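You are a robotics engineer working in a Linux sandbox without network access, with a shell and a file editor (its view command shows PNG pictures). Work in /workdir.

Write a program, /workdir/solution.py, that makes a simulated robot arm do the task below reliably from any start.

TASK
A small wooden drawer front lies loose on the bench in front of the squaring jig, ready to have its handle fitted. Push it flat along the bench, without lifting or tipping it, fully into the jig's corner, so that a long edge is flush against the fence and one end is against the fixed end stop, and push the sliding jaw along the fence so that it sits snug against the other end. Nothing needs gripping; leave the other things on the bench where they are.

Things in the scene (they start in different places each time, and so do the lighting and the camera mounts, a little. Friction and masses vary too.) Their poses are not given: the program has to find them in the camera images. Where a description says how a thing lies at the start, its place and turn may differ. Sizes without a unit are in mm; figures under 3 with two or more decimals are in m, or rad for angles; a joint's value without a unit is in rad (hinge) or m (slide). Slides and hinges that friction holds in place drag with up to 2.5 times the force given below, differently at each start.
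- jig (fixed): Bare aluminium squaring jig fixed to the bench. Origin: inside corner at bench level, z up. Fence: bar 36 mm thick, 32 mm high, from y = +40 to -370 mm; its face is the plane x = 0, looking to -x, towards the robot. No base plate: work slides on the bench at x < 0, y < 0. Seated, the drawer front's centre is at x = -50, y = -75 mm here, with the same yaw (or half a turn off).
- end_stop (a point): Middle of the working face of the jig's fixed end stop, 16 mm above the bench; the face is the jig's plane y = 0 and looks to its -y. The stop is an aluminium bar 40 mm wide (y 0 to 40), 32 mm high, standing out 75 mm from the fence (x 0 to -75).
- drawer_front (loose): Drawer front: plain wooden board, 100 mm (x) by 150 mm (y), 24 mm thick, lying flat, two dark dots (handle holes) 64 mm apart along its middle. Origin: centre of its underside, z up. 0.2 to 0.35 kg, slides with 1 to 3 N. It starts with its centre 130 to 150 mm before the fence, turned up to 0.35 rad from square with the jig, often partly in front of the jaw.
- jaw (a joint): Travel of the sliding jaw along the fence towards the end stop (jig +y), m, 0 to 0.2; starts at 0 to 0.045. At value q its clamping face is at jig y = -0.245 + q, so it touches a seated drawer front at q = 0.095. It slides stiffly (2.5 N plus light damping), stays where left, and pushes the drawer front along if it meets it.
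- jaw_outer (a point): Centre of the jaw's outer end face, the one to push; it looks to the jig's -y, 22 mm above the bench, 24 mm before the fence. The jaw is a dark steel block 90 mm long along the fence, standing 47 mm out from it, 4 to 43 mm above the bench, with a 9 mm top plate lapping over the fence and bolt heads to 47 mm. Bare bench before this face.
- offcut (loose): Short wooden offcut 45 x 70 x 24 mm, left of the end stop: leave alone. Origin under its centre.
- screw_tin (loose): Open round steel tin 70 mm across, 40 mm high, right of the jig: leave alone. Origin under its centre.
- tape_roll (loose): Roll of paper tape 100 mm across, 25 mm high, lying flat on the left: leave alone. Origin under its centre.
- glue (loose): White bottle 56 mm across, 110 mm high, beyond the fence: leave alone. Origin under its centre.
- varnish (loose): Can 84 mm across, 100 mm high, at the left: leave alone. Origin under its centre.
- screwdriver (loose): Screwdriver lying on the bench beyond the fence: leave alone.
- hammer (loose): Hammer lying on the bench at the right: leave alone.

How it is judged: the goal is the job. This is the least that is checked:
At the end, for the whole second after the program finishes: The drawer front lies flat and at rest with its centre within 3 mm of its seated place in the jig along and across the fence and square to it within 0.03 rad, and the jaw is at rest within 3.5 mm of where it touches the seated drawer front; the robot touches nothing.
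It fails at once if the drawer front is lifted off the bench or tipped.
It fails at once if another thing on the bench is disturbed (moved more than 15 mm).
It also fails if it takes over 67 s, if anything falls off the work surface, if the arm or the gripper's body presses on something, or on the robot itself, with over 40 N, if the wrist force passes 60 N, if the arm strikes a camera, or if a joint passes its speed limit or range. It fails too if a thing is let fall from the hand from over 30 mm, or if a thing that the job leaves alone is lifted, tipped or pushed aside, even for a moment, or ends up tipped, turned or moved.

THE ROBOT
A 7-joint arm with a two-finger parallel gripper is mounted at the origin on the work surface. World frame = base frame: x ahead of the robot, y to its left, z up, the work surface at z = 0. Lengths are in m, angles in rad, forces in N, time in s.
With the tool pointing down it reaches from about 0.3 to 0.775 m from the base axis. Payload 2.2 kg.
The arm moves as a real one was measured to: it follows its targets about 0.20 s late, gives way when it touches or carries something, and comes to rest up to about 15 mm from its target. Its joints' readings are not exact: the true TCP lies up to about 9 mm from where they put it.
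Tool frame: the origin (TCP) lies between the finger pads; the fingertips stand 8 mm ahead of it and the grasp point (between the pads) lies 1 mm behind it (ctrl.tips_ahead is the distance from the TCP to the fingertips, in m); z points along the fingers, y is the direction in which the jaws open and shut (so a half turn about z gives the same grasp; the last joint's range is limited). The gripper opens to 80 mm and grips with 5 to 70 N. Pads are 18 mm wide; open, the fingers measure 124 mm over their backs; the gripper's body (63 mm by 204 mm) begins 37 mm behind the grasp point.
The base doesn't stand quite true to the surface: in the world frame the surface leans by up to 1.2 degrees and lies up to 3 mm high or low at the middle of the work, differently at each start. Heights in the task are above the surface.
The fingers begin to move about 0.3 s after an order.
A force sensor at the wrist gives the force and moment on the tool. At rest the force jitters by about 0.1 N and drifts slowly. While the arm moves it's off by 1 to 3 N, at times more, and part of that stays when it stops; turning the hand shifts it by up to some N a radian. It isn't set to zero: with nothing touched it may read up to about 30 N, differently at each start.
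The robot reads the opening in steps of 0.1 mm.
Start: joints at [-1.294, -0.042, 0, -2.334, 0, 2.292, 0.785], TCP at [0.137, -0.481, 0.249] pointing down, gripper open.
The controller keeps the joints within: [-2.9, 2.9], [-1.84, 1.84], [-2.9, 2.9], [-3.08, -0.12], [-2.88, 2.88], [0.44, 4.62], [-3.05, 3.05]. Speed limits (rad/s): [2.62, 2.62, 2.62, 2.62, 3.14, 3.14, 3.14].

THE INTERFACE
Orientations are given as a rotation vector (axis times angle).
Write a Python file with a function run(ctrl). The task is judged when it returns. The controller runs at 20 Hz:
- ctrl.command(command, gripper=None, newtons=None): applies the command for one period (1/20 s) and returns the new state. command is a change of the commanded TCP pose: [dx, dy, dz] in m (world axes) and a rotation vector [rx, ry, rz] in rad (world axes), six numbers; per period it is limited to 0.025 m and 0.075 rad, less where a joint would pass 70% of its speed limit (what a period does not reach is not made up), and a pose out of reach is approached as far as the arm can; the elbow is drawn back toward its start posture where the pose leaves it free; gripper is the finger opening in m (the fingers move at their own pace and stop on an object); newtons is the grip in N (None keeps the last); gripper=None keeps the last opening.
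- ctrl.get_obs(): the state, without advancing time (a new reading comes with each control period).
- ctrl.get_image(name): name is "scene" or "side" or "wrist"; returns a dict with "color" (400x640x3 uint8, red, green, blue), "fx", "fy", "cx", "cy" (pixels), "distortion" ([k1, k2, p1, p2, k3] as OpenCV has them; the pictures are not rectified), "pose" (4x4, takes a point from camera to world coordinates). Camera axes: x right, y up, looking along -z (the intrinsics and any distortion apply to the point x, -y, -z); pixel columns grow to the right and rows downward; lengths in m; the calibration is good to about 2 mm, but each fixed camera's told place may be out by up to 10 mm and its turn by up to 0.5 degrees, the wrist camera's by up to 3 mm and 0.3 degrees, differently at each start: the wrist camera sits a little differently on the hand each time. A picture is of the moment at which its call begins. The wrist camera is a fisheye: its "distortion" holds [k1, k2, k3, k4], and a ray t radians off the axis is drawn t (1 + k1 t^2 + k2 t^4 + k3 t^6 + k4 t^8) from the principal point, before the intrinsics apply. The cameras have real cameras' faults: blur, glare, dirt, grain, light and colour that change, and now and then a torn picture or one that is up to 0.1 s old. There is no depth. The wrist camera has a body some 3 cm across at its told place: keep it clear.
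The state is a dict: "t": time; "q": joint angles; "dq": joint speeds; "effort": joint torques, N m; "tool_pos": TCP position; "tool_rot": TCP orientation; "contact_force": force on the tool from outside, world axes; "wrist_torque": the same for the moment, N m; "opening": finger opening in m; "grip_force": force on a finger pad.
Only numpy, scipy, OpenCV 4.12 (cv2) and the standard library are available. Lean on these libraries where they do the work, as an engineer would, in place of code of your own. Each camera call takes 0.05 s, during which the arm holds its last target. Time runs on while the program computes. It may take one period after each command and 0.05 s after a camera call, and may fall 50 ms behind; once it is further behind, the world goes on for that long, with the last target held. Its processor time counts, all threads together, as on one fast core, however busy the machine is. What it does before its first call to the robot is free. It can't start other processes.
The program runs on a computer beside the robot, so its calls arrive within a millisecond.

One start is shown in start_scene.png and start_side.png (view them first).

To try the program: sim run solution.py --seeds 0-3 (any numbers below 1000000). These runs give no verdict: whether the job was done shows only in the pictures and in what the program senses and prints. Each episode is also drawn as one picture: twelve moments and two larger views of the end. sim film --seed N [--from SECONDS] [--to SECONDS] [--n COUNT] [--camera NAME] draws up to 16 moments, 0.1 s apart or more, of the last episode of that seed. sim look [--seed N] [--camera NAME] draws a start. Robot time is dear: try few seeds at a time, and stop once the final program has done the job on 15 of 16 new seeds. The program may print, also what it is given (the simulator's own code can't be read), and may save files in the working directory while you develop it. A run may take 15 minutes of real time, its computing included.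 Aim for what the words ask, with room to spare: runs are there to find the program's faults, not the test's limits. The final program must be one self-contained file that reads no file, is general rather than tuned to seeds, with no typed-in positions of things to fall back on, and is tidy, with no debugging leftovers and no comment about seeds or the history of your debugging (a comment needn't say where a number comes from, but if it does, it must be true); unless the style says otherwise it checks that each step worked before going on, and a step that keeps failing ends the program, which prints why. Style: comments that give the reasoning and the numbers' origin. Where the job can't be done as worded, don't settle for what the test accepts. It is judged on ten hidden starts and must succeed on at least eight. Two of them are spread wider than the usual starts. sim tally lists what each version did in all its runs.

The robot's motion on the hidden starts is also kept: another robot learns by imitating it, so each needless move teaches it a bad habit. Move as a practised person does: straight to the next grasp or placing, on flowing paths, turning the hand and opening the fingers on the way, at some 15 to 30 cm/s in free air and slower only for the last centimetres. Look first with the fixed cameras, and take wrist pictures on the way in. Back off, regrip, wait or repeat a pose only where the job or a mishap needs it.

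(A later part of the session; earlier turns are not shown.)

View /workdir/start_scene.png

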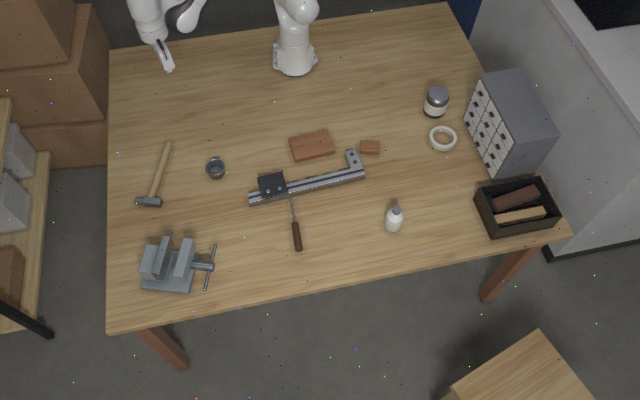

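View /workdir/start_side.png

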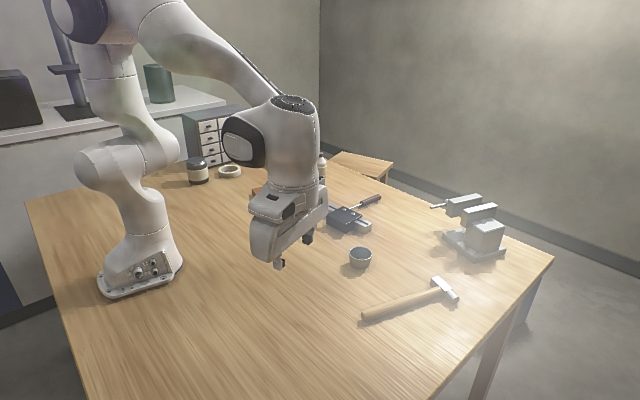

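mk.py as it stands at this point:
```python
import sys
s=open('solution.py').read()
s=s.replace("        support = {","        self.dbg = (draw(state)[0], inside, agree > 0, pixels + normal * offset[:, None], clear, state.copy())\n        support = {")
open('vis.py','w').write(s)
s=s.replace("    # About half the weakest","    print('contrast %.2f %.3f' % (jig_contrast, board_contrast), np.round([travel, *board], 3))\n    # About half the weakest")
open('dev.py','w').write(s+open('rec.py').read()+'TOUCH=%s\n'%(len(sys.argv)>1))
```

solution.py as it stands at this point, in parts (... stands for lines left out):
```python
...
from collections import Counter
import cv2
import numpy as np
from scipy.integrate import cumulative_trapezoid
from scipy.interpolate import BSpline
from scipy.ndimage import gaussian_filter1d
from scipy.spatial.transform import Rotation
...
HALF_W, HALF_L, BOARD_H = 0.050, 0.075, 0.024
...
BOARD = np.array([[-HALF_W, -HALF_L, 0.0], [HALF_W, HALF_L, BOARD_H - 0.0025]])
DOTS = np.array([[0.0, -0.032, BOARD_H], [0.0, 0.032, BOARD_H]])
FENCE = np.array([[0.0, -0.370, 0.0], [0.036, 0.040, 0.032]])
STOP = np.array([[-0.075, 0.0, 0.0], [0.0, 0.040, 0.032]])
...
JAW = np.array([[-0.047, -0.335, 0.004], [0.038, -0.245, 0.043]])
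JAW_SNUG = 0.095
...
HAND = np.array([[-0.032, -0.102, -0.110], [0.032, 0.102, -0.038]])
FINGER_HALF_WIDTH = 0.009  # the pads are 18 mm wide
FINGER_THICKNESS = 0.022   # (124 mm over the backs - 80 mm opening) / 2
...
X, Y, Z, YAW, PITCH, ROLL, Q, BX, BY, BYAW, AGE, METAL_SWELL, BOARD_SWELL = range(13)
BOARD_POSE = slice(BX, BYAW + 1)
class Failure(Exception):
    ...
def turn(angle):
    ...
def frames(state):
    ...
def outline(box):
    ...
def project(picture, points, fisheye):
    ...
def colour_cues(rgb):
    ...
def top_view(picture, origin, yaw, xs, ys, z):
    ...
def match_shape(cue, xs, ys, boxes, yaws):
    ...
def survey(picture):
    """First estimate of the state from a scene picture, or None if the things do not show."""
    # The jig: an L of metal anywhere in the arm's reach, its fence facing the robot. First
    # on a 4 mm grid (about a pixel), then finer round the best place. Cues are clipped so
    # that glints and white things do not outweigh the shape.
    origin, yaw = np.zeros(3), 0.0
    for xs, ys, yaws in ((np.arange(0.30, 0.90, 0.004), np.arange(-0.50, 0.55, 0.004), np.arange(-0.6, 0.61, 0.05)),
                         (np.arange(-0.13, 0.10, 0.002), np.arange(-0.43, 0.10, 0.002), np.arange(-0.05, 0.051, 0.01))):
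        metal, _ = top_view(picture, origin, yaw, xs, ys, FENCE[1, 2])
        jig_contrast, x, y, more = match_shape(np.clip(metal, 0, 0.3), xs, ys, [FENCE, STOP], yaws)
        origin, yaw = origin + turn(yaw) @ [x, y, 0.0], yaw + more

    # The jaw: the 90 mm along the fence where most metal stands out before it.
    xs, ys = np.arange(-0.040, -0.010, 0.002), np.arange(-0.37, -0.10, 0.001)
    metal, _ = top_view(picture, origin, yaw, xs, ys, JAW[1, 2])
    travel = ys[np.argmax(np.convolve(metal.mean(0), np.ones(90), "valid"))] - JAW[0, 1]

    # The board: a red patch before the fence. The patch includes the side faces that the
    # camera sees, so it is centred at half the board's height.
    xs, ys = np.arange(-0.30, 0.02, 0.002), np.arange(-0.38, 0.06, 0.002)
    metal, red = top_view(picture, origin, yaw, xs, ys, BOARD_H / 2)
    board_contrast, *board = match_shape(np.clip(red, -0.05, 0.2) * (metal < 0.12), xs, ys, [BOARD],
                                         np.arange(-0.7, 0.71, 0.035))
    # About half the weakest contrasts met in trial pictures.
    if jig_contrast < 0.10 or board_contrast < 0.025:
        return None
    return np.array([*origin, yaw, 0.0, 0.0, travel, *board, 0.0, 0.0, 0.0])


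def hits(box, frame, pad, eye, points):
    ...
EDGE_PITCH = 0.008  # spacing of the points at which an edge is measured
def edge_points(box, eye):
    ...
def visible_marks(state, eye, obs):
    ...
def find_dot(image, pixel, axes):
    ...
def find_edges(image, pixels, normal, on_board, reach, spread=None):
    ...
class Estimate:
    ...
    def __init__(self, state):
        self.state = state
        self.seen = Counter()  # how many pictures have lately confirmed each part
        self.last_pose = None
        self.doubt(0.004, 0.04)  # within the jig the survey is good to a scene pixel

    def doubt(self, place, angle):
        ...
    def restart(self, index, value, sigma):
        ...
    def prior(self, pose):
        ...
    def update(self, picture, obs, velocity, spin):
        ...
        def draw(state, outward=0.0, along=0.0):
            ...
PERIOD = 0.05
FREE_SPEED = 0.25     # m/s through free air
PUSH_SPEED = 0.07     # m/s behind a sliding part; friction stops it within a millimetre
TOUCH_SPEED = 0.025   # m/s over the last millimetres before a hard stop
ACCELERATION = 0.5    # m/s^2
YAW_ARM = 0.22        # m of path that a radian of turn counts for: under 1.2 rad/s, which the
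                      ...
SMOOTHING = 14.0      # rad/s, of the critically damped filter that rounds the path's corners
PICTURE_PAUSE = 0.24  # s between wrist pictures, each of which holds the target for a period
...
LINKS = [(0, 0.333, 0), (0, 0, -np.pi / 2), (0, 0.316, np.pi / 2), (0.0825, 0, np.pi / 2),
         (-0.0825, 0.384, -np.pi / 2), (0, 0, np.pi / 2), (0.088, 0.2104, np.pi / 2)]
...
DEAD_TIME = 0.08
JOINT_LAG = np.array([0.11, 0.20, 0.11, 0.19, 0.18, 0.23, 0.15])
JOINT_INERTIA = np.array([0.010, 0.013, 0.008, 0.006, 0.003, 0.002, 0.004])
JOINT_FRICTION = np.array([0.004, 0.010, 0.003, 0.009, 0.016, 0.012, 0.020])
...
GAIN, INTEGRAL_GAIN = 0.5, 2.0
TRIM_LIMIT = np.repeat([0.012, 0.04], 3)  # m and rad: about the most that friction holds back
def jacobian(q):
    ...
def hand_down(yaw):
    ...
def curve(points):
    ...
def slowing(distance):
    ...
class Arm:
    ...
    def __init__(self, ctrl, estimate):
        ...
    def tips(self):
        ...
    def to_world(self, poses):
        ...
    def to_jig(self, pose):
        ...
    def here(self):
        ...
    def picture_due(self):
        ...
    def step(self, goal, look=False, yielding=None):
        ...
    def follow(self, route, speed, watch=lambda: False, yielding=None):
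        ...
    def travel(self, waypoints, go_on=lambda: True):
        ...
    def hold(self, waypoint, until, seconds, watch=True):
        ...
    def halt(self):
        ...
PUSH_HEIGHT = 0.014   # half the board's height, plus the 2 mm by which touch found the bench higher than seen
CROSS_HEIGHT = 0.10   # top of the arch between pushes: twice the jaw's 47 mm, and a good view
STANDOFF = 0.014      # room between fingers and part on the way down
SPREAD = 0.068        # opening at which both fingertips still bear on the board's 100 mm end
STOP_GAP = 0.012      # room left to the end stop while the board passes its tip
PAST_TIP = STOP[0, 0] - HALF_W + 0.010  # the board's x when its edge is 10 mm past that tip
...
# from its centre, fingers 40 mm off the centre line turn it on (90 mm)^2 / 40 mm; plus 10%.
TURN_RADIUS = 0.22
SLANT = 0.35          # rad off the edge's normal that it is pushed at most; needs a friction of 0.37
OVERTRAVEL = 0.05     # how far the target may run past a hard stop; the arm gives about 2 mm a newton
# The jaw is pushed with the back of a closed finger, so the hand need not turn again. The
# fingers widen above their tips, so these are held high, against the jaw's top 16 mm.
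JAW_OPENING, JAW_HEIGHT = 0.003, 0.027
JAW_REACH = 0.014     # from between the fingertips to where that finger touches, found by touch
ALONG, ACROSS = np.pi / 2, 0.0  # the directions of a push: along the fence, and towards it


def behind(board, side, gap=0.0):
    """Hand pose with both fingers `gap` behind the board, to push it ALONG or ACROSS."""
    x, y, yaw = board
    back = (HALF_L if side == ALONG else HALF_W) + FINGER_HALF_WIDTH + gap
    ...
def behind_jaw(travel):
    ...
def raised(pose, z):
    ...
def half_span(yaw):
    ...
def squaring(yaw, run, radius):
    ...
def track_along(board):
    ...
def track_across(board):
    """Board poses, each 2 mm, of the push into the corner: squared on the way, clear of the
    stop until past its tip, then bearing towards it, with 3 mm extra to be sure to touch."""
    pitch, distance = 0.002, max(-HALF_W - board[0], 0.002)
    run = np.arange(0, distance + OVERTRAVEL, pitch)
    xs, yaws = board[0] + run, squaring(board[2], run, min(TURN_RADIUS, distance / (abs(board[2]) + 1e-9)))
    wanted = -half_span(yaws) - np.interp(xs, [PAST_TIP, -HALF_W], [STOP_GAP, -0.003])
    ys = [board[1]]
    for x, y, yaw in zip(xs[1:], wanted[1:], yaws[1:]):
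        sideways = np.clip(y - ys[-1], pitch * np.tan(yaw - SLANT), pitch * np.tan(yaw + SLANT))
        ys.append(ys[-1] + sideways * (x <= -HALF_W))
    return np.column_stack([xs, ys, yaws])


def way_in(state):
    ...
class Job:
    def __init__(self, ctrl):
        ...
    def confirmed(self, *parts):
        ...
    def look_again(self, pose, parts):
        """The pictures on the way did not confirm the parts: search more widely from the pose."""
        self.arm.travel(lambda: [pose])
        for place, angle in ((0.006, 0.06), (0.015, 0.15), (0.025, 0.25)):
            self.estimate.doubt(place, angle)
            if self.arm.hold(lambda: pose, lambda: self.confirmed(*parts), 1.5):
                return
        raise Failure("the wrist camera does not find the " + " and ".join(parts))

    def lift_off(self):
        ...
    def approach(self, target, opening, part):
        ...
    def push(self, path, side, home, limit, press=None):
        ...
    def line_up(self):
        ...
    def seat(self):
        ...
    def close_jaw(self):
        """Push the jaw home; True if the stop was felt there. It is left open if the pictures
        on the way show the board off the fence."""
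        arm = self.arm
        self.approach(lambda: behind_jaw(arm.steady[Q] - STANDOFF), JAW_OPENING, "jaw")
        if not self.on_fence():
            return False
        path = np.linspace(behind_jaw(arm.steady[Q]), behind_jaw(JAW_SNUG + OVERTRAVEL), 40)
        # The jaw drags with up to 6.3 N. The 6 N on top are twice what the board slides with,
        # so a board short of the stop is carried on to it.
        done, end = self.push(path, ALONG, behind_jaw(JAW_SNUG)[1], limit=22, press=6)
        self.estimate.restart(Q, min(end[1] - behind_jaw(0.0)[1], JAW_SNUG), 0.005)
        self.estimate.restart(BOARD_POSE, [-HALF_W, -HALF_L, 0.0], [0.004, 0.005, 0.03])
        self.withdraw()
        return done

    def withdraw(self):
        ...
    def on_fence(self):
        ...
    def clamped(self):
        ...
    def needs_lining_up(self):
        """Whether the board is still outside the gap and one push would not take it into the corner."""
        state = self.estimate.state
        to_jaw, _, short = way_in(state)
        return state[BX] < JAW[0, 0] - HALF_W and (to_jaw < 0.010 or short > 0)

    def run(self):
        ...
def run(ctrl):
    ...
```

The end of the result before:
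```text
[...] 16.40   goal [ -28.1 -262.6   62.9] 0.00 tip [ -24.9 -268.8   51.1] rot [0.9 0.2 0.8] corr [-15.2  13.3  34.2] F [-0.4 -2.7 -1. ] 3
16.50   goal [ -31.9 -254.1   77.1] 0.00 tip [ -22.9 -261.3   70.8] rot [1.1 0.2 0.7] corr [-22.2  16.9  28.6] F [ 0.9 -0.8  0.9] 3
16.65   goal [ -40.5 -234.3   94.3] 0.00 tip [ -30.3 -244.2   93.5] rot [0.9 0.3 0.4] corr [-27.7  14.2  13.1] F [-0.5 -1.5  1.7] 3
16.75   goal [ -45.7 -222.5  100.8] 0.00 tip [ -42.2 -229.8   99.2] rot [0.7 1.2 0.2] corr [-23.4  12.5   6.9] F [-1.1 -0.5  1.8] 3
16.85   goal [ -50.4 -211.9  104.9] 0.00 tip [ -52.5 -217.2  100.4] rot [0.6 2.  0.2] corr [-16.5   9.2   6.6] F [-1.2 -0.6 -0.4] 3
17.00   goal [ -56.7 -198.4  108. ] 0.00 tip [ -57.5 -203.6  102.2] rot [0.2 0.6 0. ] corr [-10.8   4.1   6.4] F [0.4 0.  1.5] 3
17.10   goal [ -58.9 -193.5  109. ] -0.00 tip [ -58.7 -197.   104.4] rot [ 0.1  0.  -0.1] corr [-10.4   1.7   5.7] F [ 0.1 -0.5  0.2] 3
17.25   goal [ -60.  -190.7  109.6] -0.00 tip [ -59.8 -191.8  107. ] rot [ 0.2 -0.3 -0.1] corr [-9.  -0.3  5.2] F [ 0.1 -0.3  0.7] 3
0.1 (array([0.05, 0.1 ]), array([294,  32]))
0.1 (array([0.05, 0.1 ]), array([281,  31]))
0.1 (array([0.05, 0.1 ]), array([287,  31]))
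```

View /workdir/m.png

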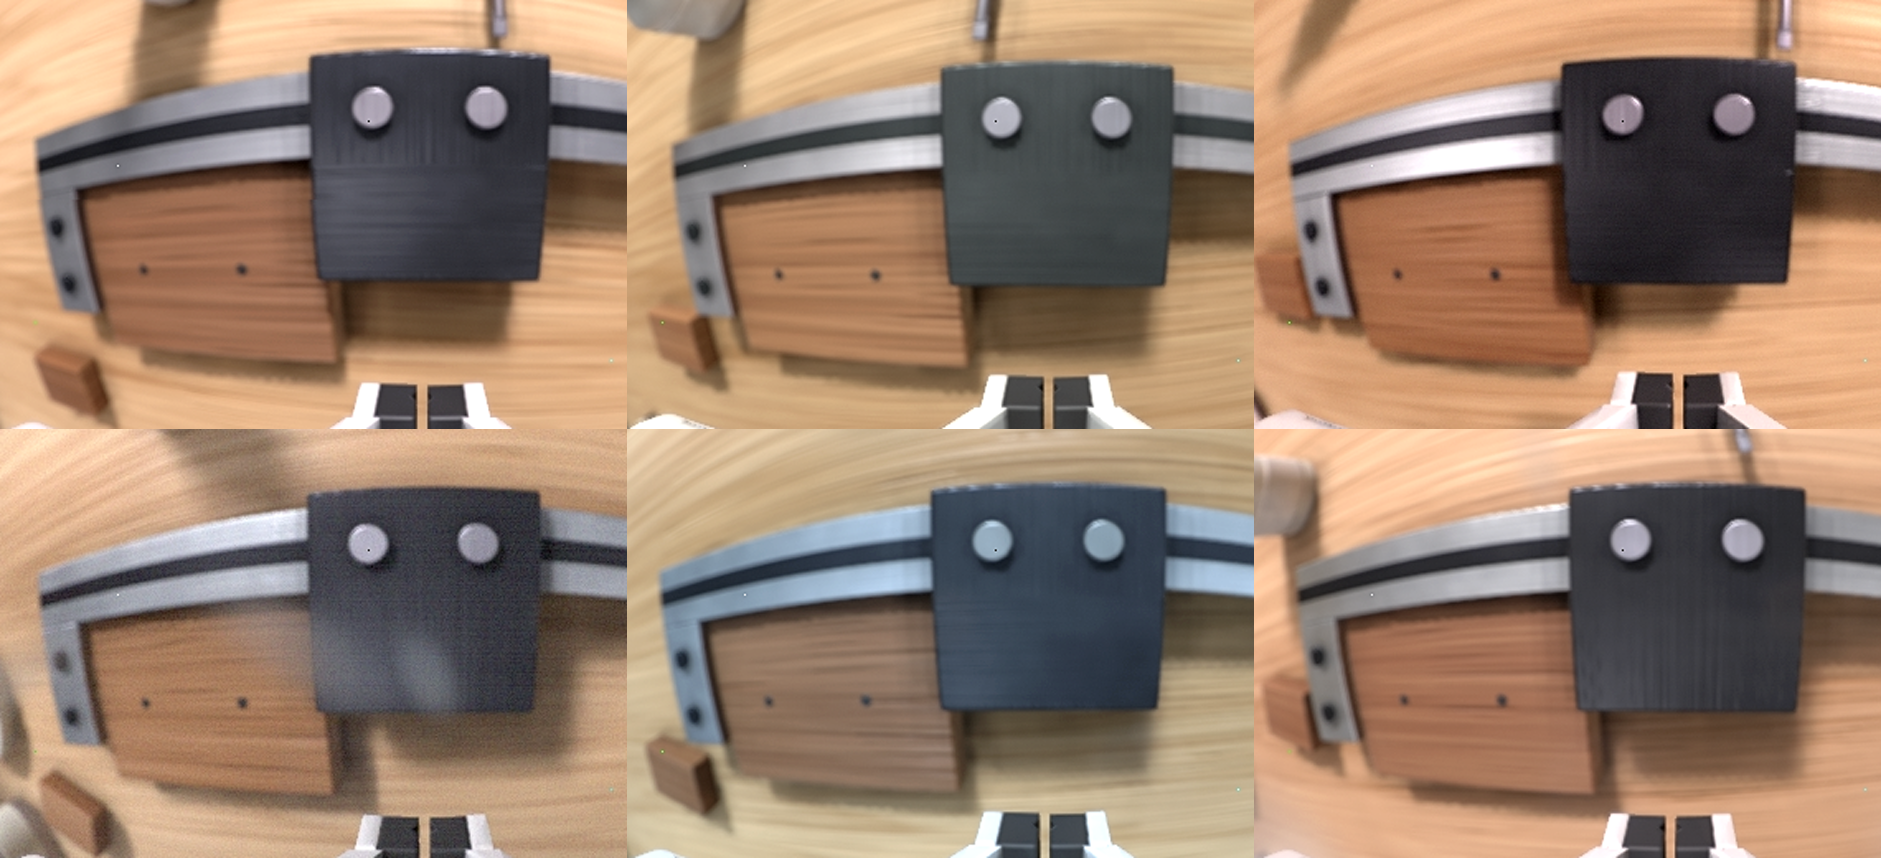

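```bash
cd /workdir; mkdir -p lk; for s in 8 $(seq 100 146); do f=$(sim look --seed $s --camera scene | sed 's/picture: //'); mv $f lk/$s.png; done
cat > sv.py <<'E'
import pickle,glob,sys,re
src=open('solution.py').read().replace("    # About half the weakest","    C[:]=jig_contrast,board_contrast\n    # About half the weakest")
C=[0,0];exec(src)
P=[pickle.load(open(f,'rb'))[1][0][2] for f in glob.glob('d/f_*')];base=dict(P[0]);T=np.eye(4)
T[:3,3]=np.mean([p['pose'][:3,3] for p in P],0);T[:3,:3]=Rotation.from_matrix([p['pose'][:3,:3] for p in P]).mean().as_matrix();base['pose']=T
out=[];R_=[]
for f in sorted(glob.glob('lk/*')):
    im=dict(base,color=cv2.imread(f)[...,::-1].copy());s=survey(im)
    if s is None: print(f,'NONE',C);continue
    R_.append(np.r_[s[[0,1,3,6,7,8,9]],C]);w=frames(s)
    X_,Y_=np.meshgrid(np.arange(-.25,.07,.0016),np.arange(-.42,.08,.0016),indexing='ij')
    uv=project(im,np.stack([X_,Y_,0*X_+.024],-1)@w['jig'][0].T+w['jig'][1],False)[0]
    t=cv2.remap(im['color'],uv.astype('f4'),None,1)[...,::-1].copy()
    for b,M,o in ((FENCE,np.eye(3),[0,0,0]),(STOP,np.eye(3),[0,0,0]),(JAW,np.eye(3),[0,s[Q],0]),(BOARD,turn(s[BYAW]),[s[BX],s[BY],0])):
        p=(outline(b)@M.T+o)[:,:2];cv2.polylines(t,[(((p-[-.25,-.42])/.0016)[:,::-1]).round().astype('i4')],True,(0,255,0),1)
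    cv2.putText(t,'%s %.3f %d'%(f[3:-4],C[1],s[BX]*1e3),(3,14),0,.5,(255,0,0),1);out.append(t)
np.set_printoptions(precision=3,suppress=True);print(np.min(R_,0),np.max(R_,0),sep='\n')
while len(out)%6: out.append(out[0]*0)
cv2.imwrite('m.png',np.vstack([np.hstack(out[i:i+6]) for i in range(0,len(out),6)]))
E
python3 sv.py
```

View /workdir/m.png

```text
lk/143.png NONE [0.20327988266944885, 0.022971216589212418]
[ 0.546 -0.02  -0.15   0.003 -0.178 -0.191 -0.315  0.101  0.029]
[ 0.71   0.306  0.09   0.046 -0.127 -0.093  0.35   0.226  0.139]
```

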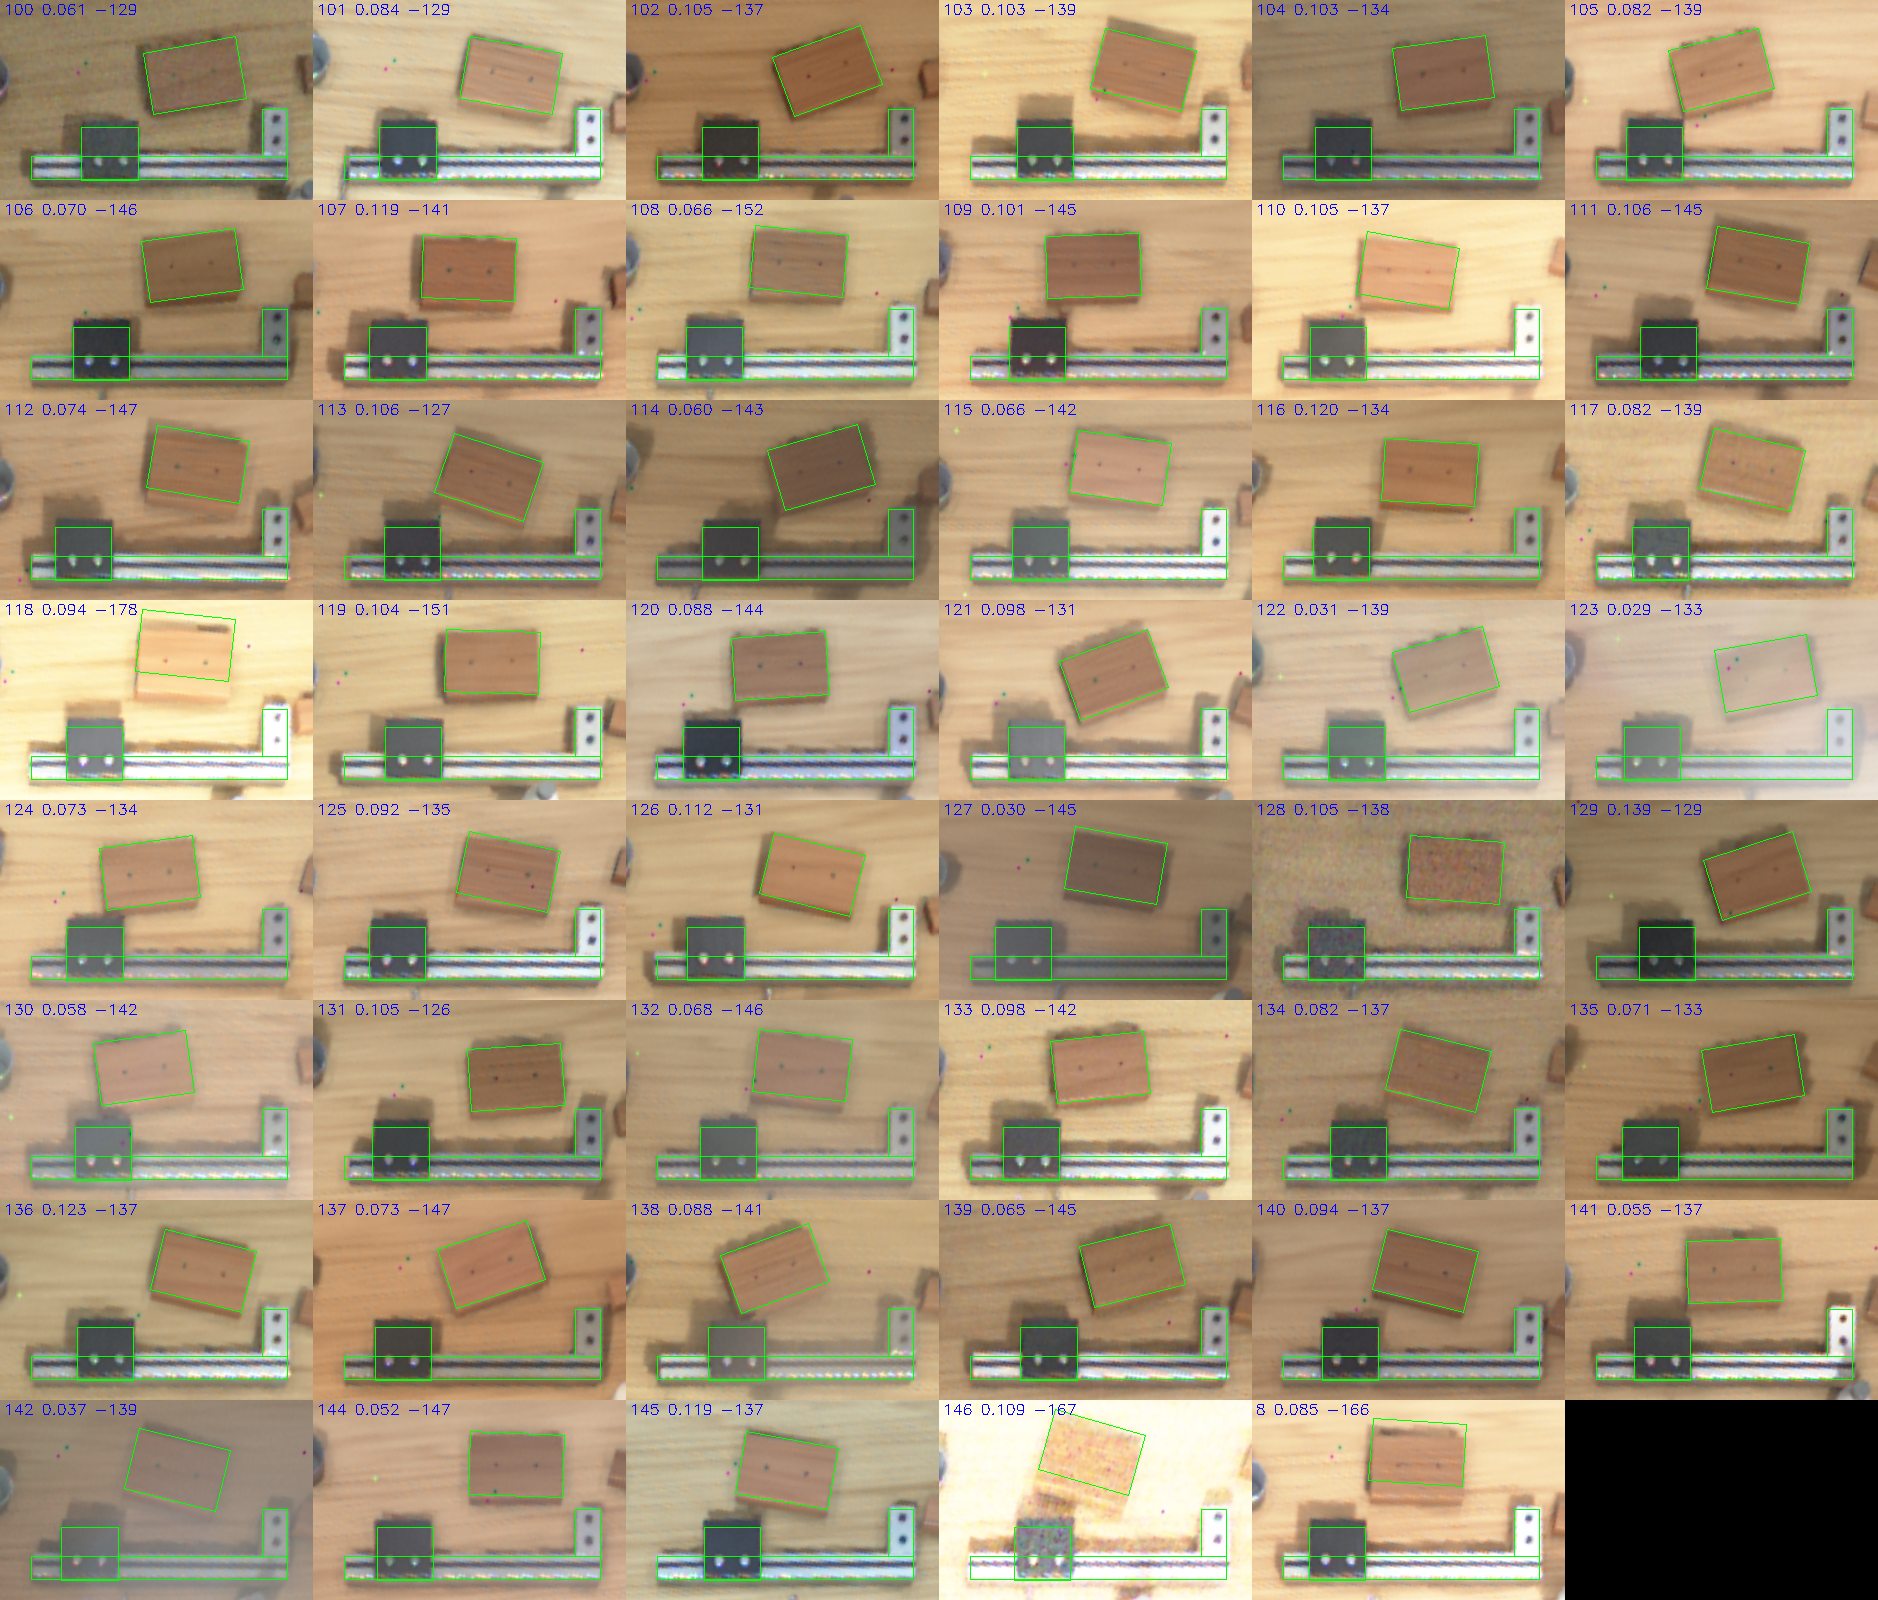

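```bash
cd /workdir; python3 - <<'E'
s=open('solution.py').read()
s=s.replace('''    # About half the weakest contrasts met in trial pictures.
    if jig_contrast < 0.10 or board_contrast < 0.025:
        return None
''','''    # Under half the weakest contrasts that hazy trial pictures gave.
    if jig_contrast < 0.04 or board_contrast < 0.008:
        return None
    # In an over-exposed picture the board's shadow is red too and drags the match towards
    # the robot. The sheet has the centre 130 to 150 mm before the fence; 5 mm more is allowed.
    board[0] = np.clip(board[0], -0.155, -0.125)
''')
s=s.replace("self.doubt(0.004, 0.04)  # within the jig the survey is good to a scene pixel","self.doubt(0.007, 0.05)  # within the jig the survey is good to about two scene pixels")
s=s.replace("((0.006, 0.06), (0.015, 0.15)","((0.008, 0.06), (0.015, 0.15)")
s=s.replace("with 3 mm extra to be sure to touch","with 5 mm extra to be sure to touch").replace("[STOP_GAP, -0.003]","[STOP_GAP, -0.005]")
s=s.replace("(to_jaw < 0.010 or short > 0)","(to_jaw < 0.010 or short > -0.002)")
s=s.replace("JAW_REACH = 0.014 ","JAW_REACH = 0.015 ").replace("behind_jaw(arm.steady[Q] - STANDOFF)","behind_jaw(arm.steady[Q] - JAW_STANDOFF)")
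s=s.replace("ALONG, ACROSS = np","JAW_STANDOFF = 0.018  # more than for the board, since the hand comes down from over the jaw\nALONG, ACROSS = np")
open('solution.py','w').write(s)
for f in ('mk.py','sv.py'):
    t=open(f).read().replace("# About half the weakest","# Under half the weakest");open(f,'w').write(t)
E
python3 mk.py; sim run dev.py --seeds 146,143,123,118,128,131 2>&1 | grep -v drawn
```

```text
seed 146: ran (19.2 s)
  peaks (forces smoothed over 0.04 s; joint_speed as a share of its limit): {'wrist_N': 13.89, 'joint_speed': 0.44}
  printed:
    contrast 0.10 0.110 [ 0.04  -0.167 -0.174 -0.28 ]
    push 4.4-6.8 [630.3, 272.5, -4.8, -32.5, -7.0, -21.7, 41.7, -148.5, -176.1, -283.2] [7, 5, 3] True to_go 2.5 z 12.3..13.4
    push 9.5-11.9 [623.3, 274.2, 0.8, -34.0, 0.5, -10.5, 42.8, -137.0, -89.8, -9.3] [9, 9, 4] True to_go -2.1 z 10.8..16.8
    push 14.1-16.5 [624.4, 272.4, -4.8, -35.6, -0.2, -15.2, 43.5, -50.0, -73.0, -6.1] [7, 6, 6] True to_go -3.3 z 27.4..27.7
    Seated: as seen, the drawer front is +0.0, +2.3 mm and -0.004 rad from its place, the jaw +1.5 mm from snug.
    log 149080 pictures 28 / 28
seed 143: ran (19.1 s)
  peaks (forces smoothed over 0.04 s; joint_speed as a share of its limit): {'wrist_N': 11.32, 'joint_speed': 0.42}
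  printed:
    contrast 0.21 0.024 [ 0.008 -0.134 -0.143  0.   ]
    push 4.8-6.3 [666.5, 202.0, 4.7, 1.6, -23.4, -0.4, 7.4, -137.2, -145.7, 0.2] [6, 6, 3] True to_go 3.1 z 14.8..18.0
    push 9.0-11.6 [663.9, 205.0, 7.8, 8.1, -20.6, 13.7, 9.9, -137.7, -86.6, -0.4] [9, 9, 3] True to_go -2.3 z 8.9..16.4
    push 13.8-16.4 [664.1, 199.3, 0.9, 8.5, -19.7, 15.1, 11.0, -50.1, -71.9, 0.6] [7, 5, 5] True to_go 0.9 z 28.2..29.8
    Seated: as seen, the drawer front is +0.0, +3.0 mm and -0.003 rad from its place, the jaw +2.1 mm from snug.
    log 145116 pictures 27 / 30
seed 123: ran (13.9 s)
  peaks (forces smoothed over 0.04 s; joint_speed as a share of its limit): {'wrist_N': 13.54, 'joint_speed': 0.29}
  printed:
    contrast 0.11 0.030 [ 0.01  -0.136 -0.095  0.175]
    push 3.5-6.2 [667.4, 1.8, 6.6, -63.8, 5.3, 0.8, 10.8, -134.7, -94.9, 215.2] [6, 7, 2] True to_go -0.0 z 8.1..16.8
    push 8.6-11.2 [665.1, 0.7, 1.0, -72.0, 1.9, 1.2, 10.3, -50.1, -71.6, -6.9] [7, 6, 6] True to_go 0.6 z 25.3..30.5
    Seated: as seen, the drawer front is -0.2, +2.3 mm and -0.006 rad from its place, the jaw +1.5 mm from snug.
    log 147255 pictures 20 / 23
seed 118: ran (18.5 s)
  peaks (forces smoothed over 0.04 s; joint_speed as a share of its limit): {'wrist_N': 12.63, 'joint_speed': 0.43}
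  printed:
    contrast 0.20 0.093 [ 0.024 -0.174 -0.12  -0.105]
    push 4.6-6.0 [684.1, 228.9, 4.7, -58.9, -28.0, 0.9, 25.7, -148.7, -118.1, -55.9] [5, 5, 2] True to_go 2.7 z 14.2..15.8
    push 8.6-11.2 [683.1, 232.5, 8.8, -60.5, -22.6, 13.6, 26.6, -146.0, -88.8, -5.2] [8, 9, 3] True to_go -1.4 z 9.5..16.2
    push 13.4-15.8 [685.3, 230.2, 0.9, -69.2, -18.9, 10.5, 26.2, -50.2, -71.9, -8.3] [7, 5, 5] True to_go 1.5 z 29.3..30.2
    Seated: as seen, the drawer front is -0.2, +2.6 mm and -0.008 rad from its place, the jaw +1.7 mm from snug.
    log 144231 pictures 26 / 29
seed 128: ran (13.5 s)
  peaks (forces smoothed over 0.04 s; joint_speed as a share of its limit): {'wrist_N': 13.01, 'joint_speed': 0.47}
  printed:
    contrast 0.18 0.105 [ 0.003 -0.139 -0.098 -0.07 ]
    push 3.5-5.8 [587.9, 89.3, 3.6, -7.0, 1.1, 1.5, 6.2, -139.4, -97.1, -4.7] [7, 7] True to_go 2.4 z 9.4..15.5
    push 8.1-10.8 [588.3, 85.7, -2.1, -20.1, -0.8, -1.2, 6.1, -50.7, -72.1, -1.2] [8, 7, 6] True to_go -1.6 z 27.6..29.6
    Seated: as seen, the drawer front is -0.7, +2.2 mm and -0.000 rad from its place, the jaw +1.6 mm from snug.
    log 147706 pictures 20 / 22
seed 131: ran (13.85 s)
  peaks (forces smoothed over 0.04 s; joint_speed as a share of its limit): {'wrist_N': 12.95, 'joint_speed': 0.32}
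  printed:
    contrast 0.20 0.100 [ 0.007 -0.131 -0.098  0.07 ]
    push 3.9-6.3 [632.2, 148.6, 2.6, -73.9, -0.8, -2.7, 6.6, -131.0, -99.6, 84.1] [8, 8, 2] True to_go 0.8 z 10.8..15.5
    push 8.6-11.2 [630.5, 145.1, -2.9, -80.4, -3.3, -2.1, 5.8, -50.2, -71.2, -13.2] [8, 7, 6] True to_go 2.0 z 27.7..29.4
    Seated: as seen, the drawer front is -0.1, +2.2 mm and -0.010 rad from its place, the jaw +1.5 mm from snug.
    log 148366 pictures 21 / 22
6 run
```

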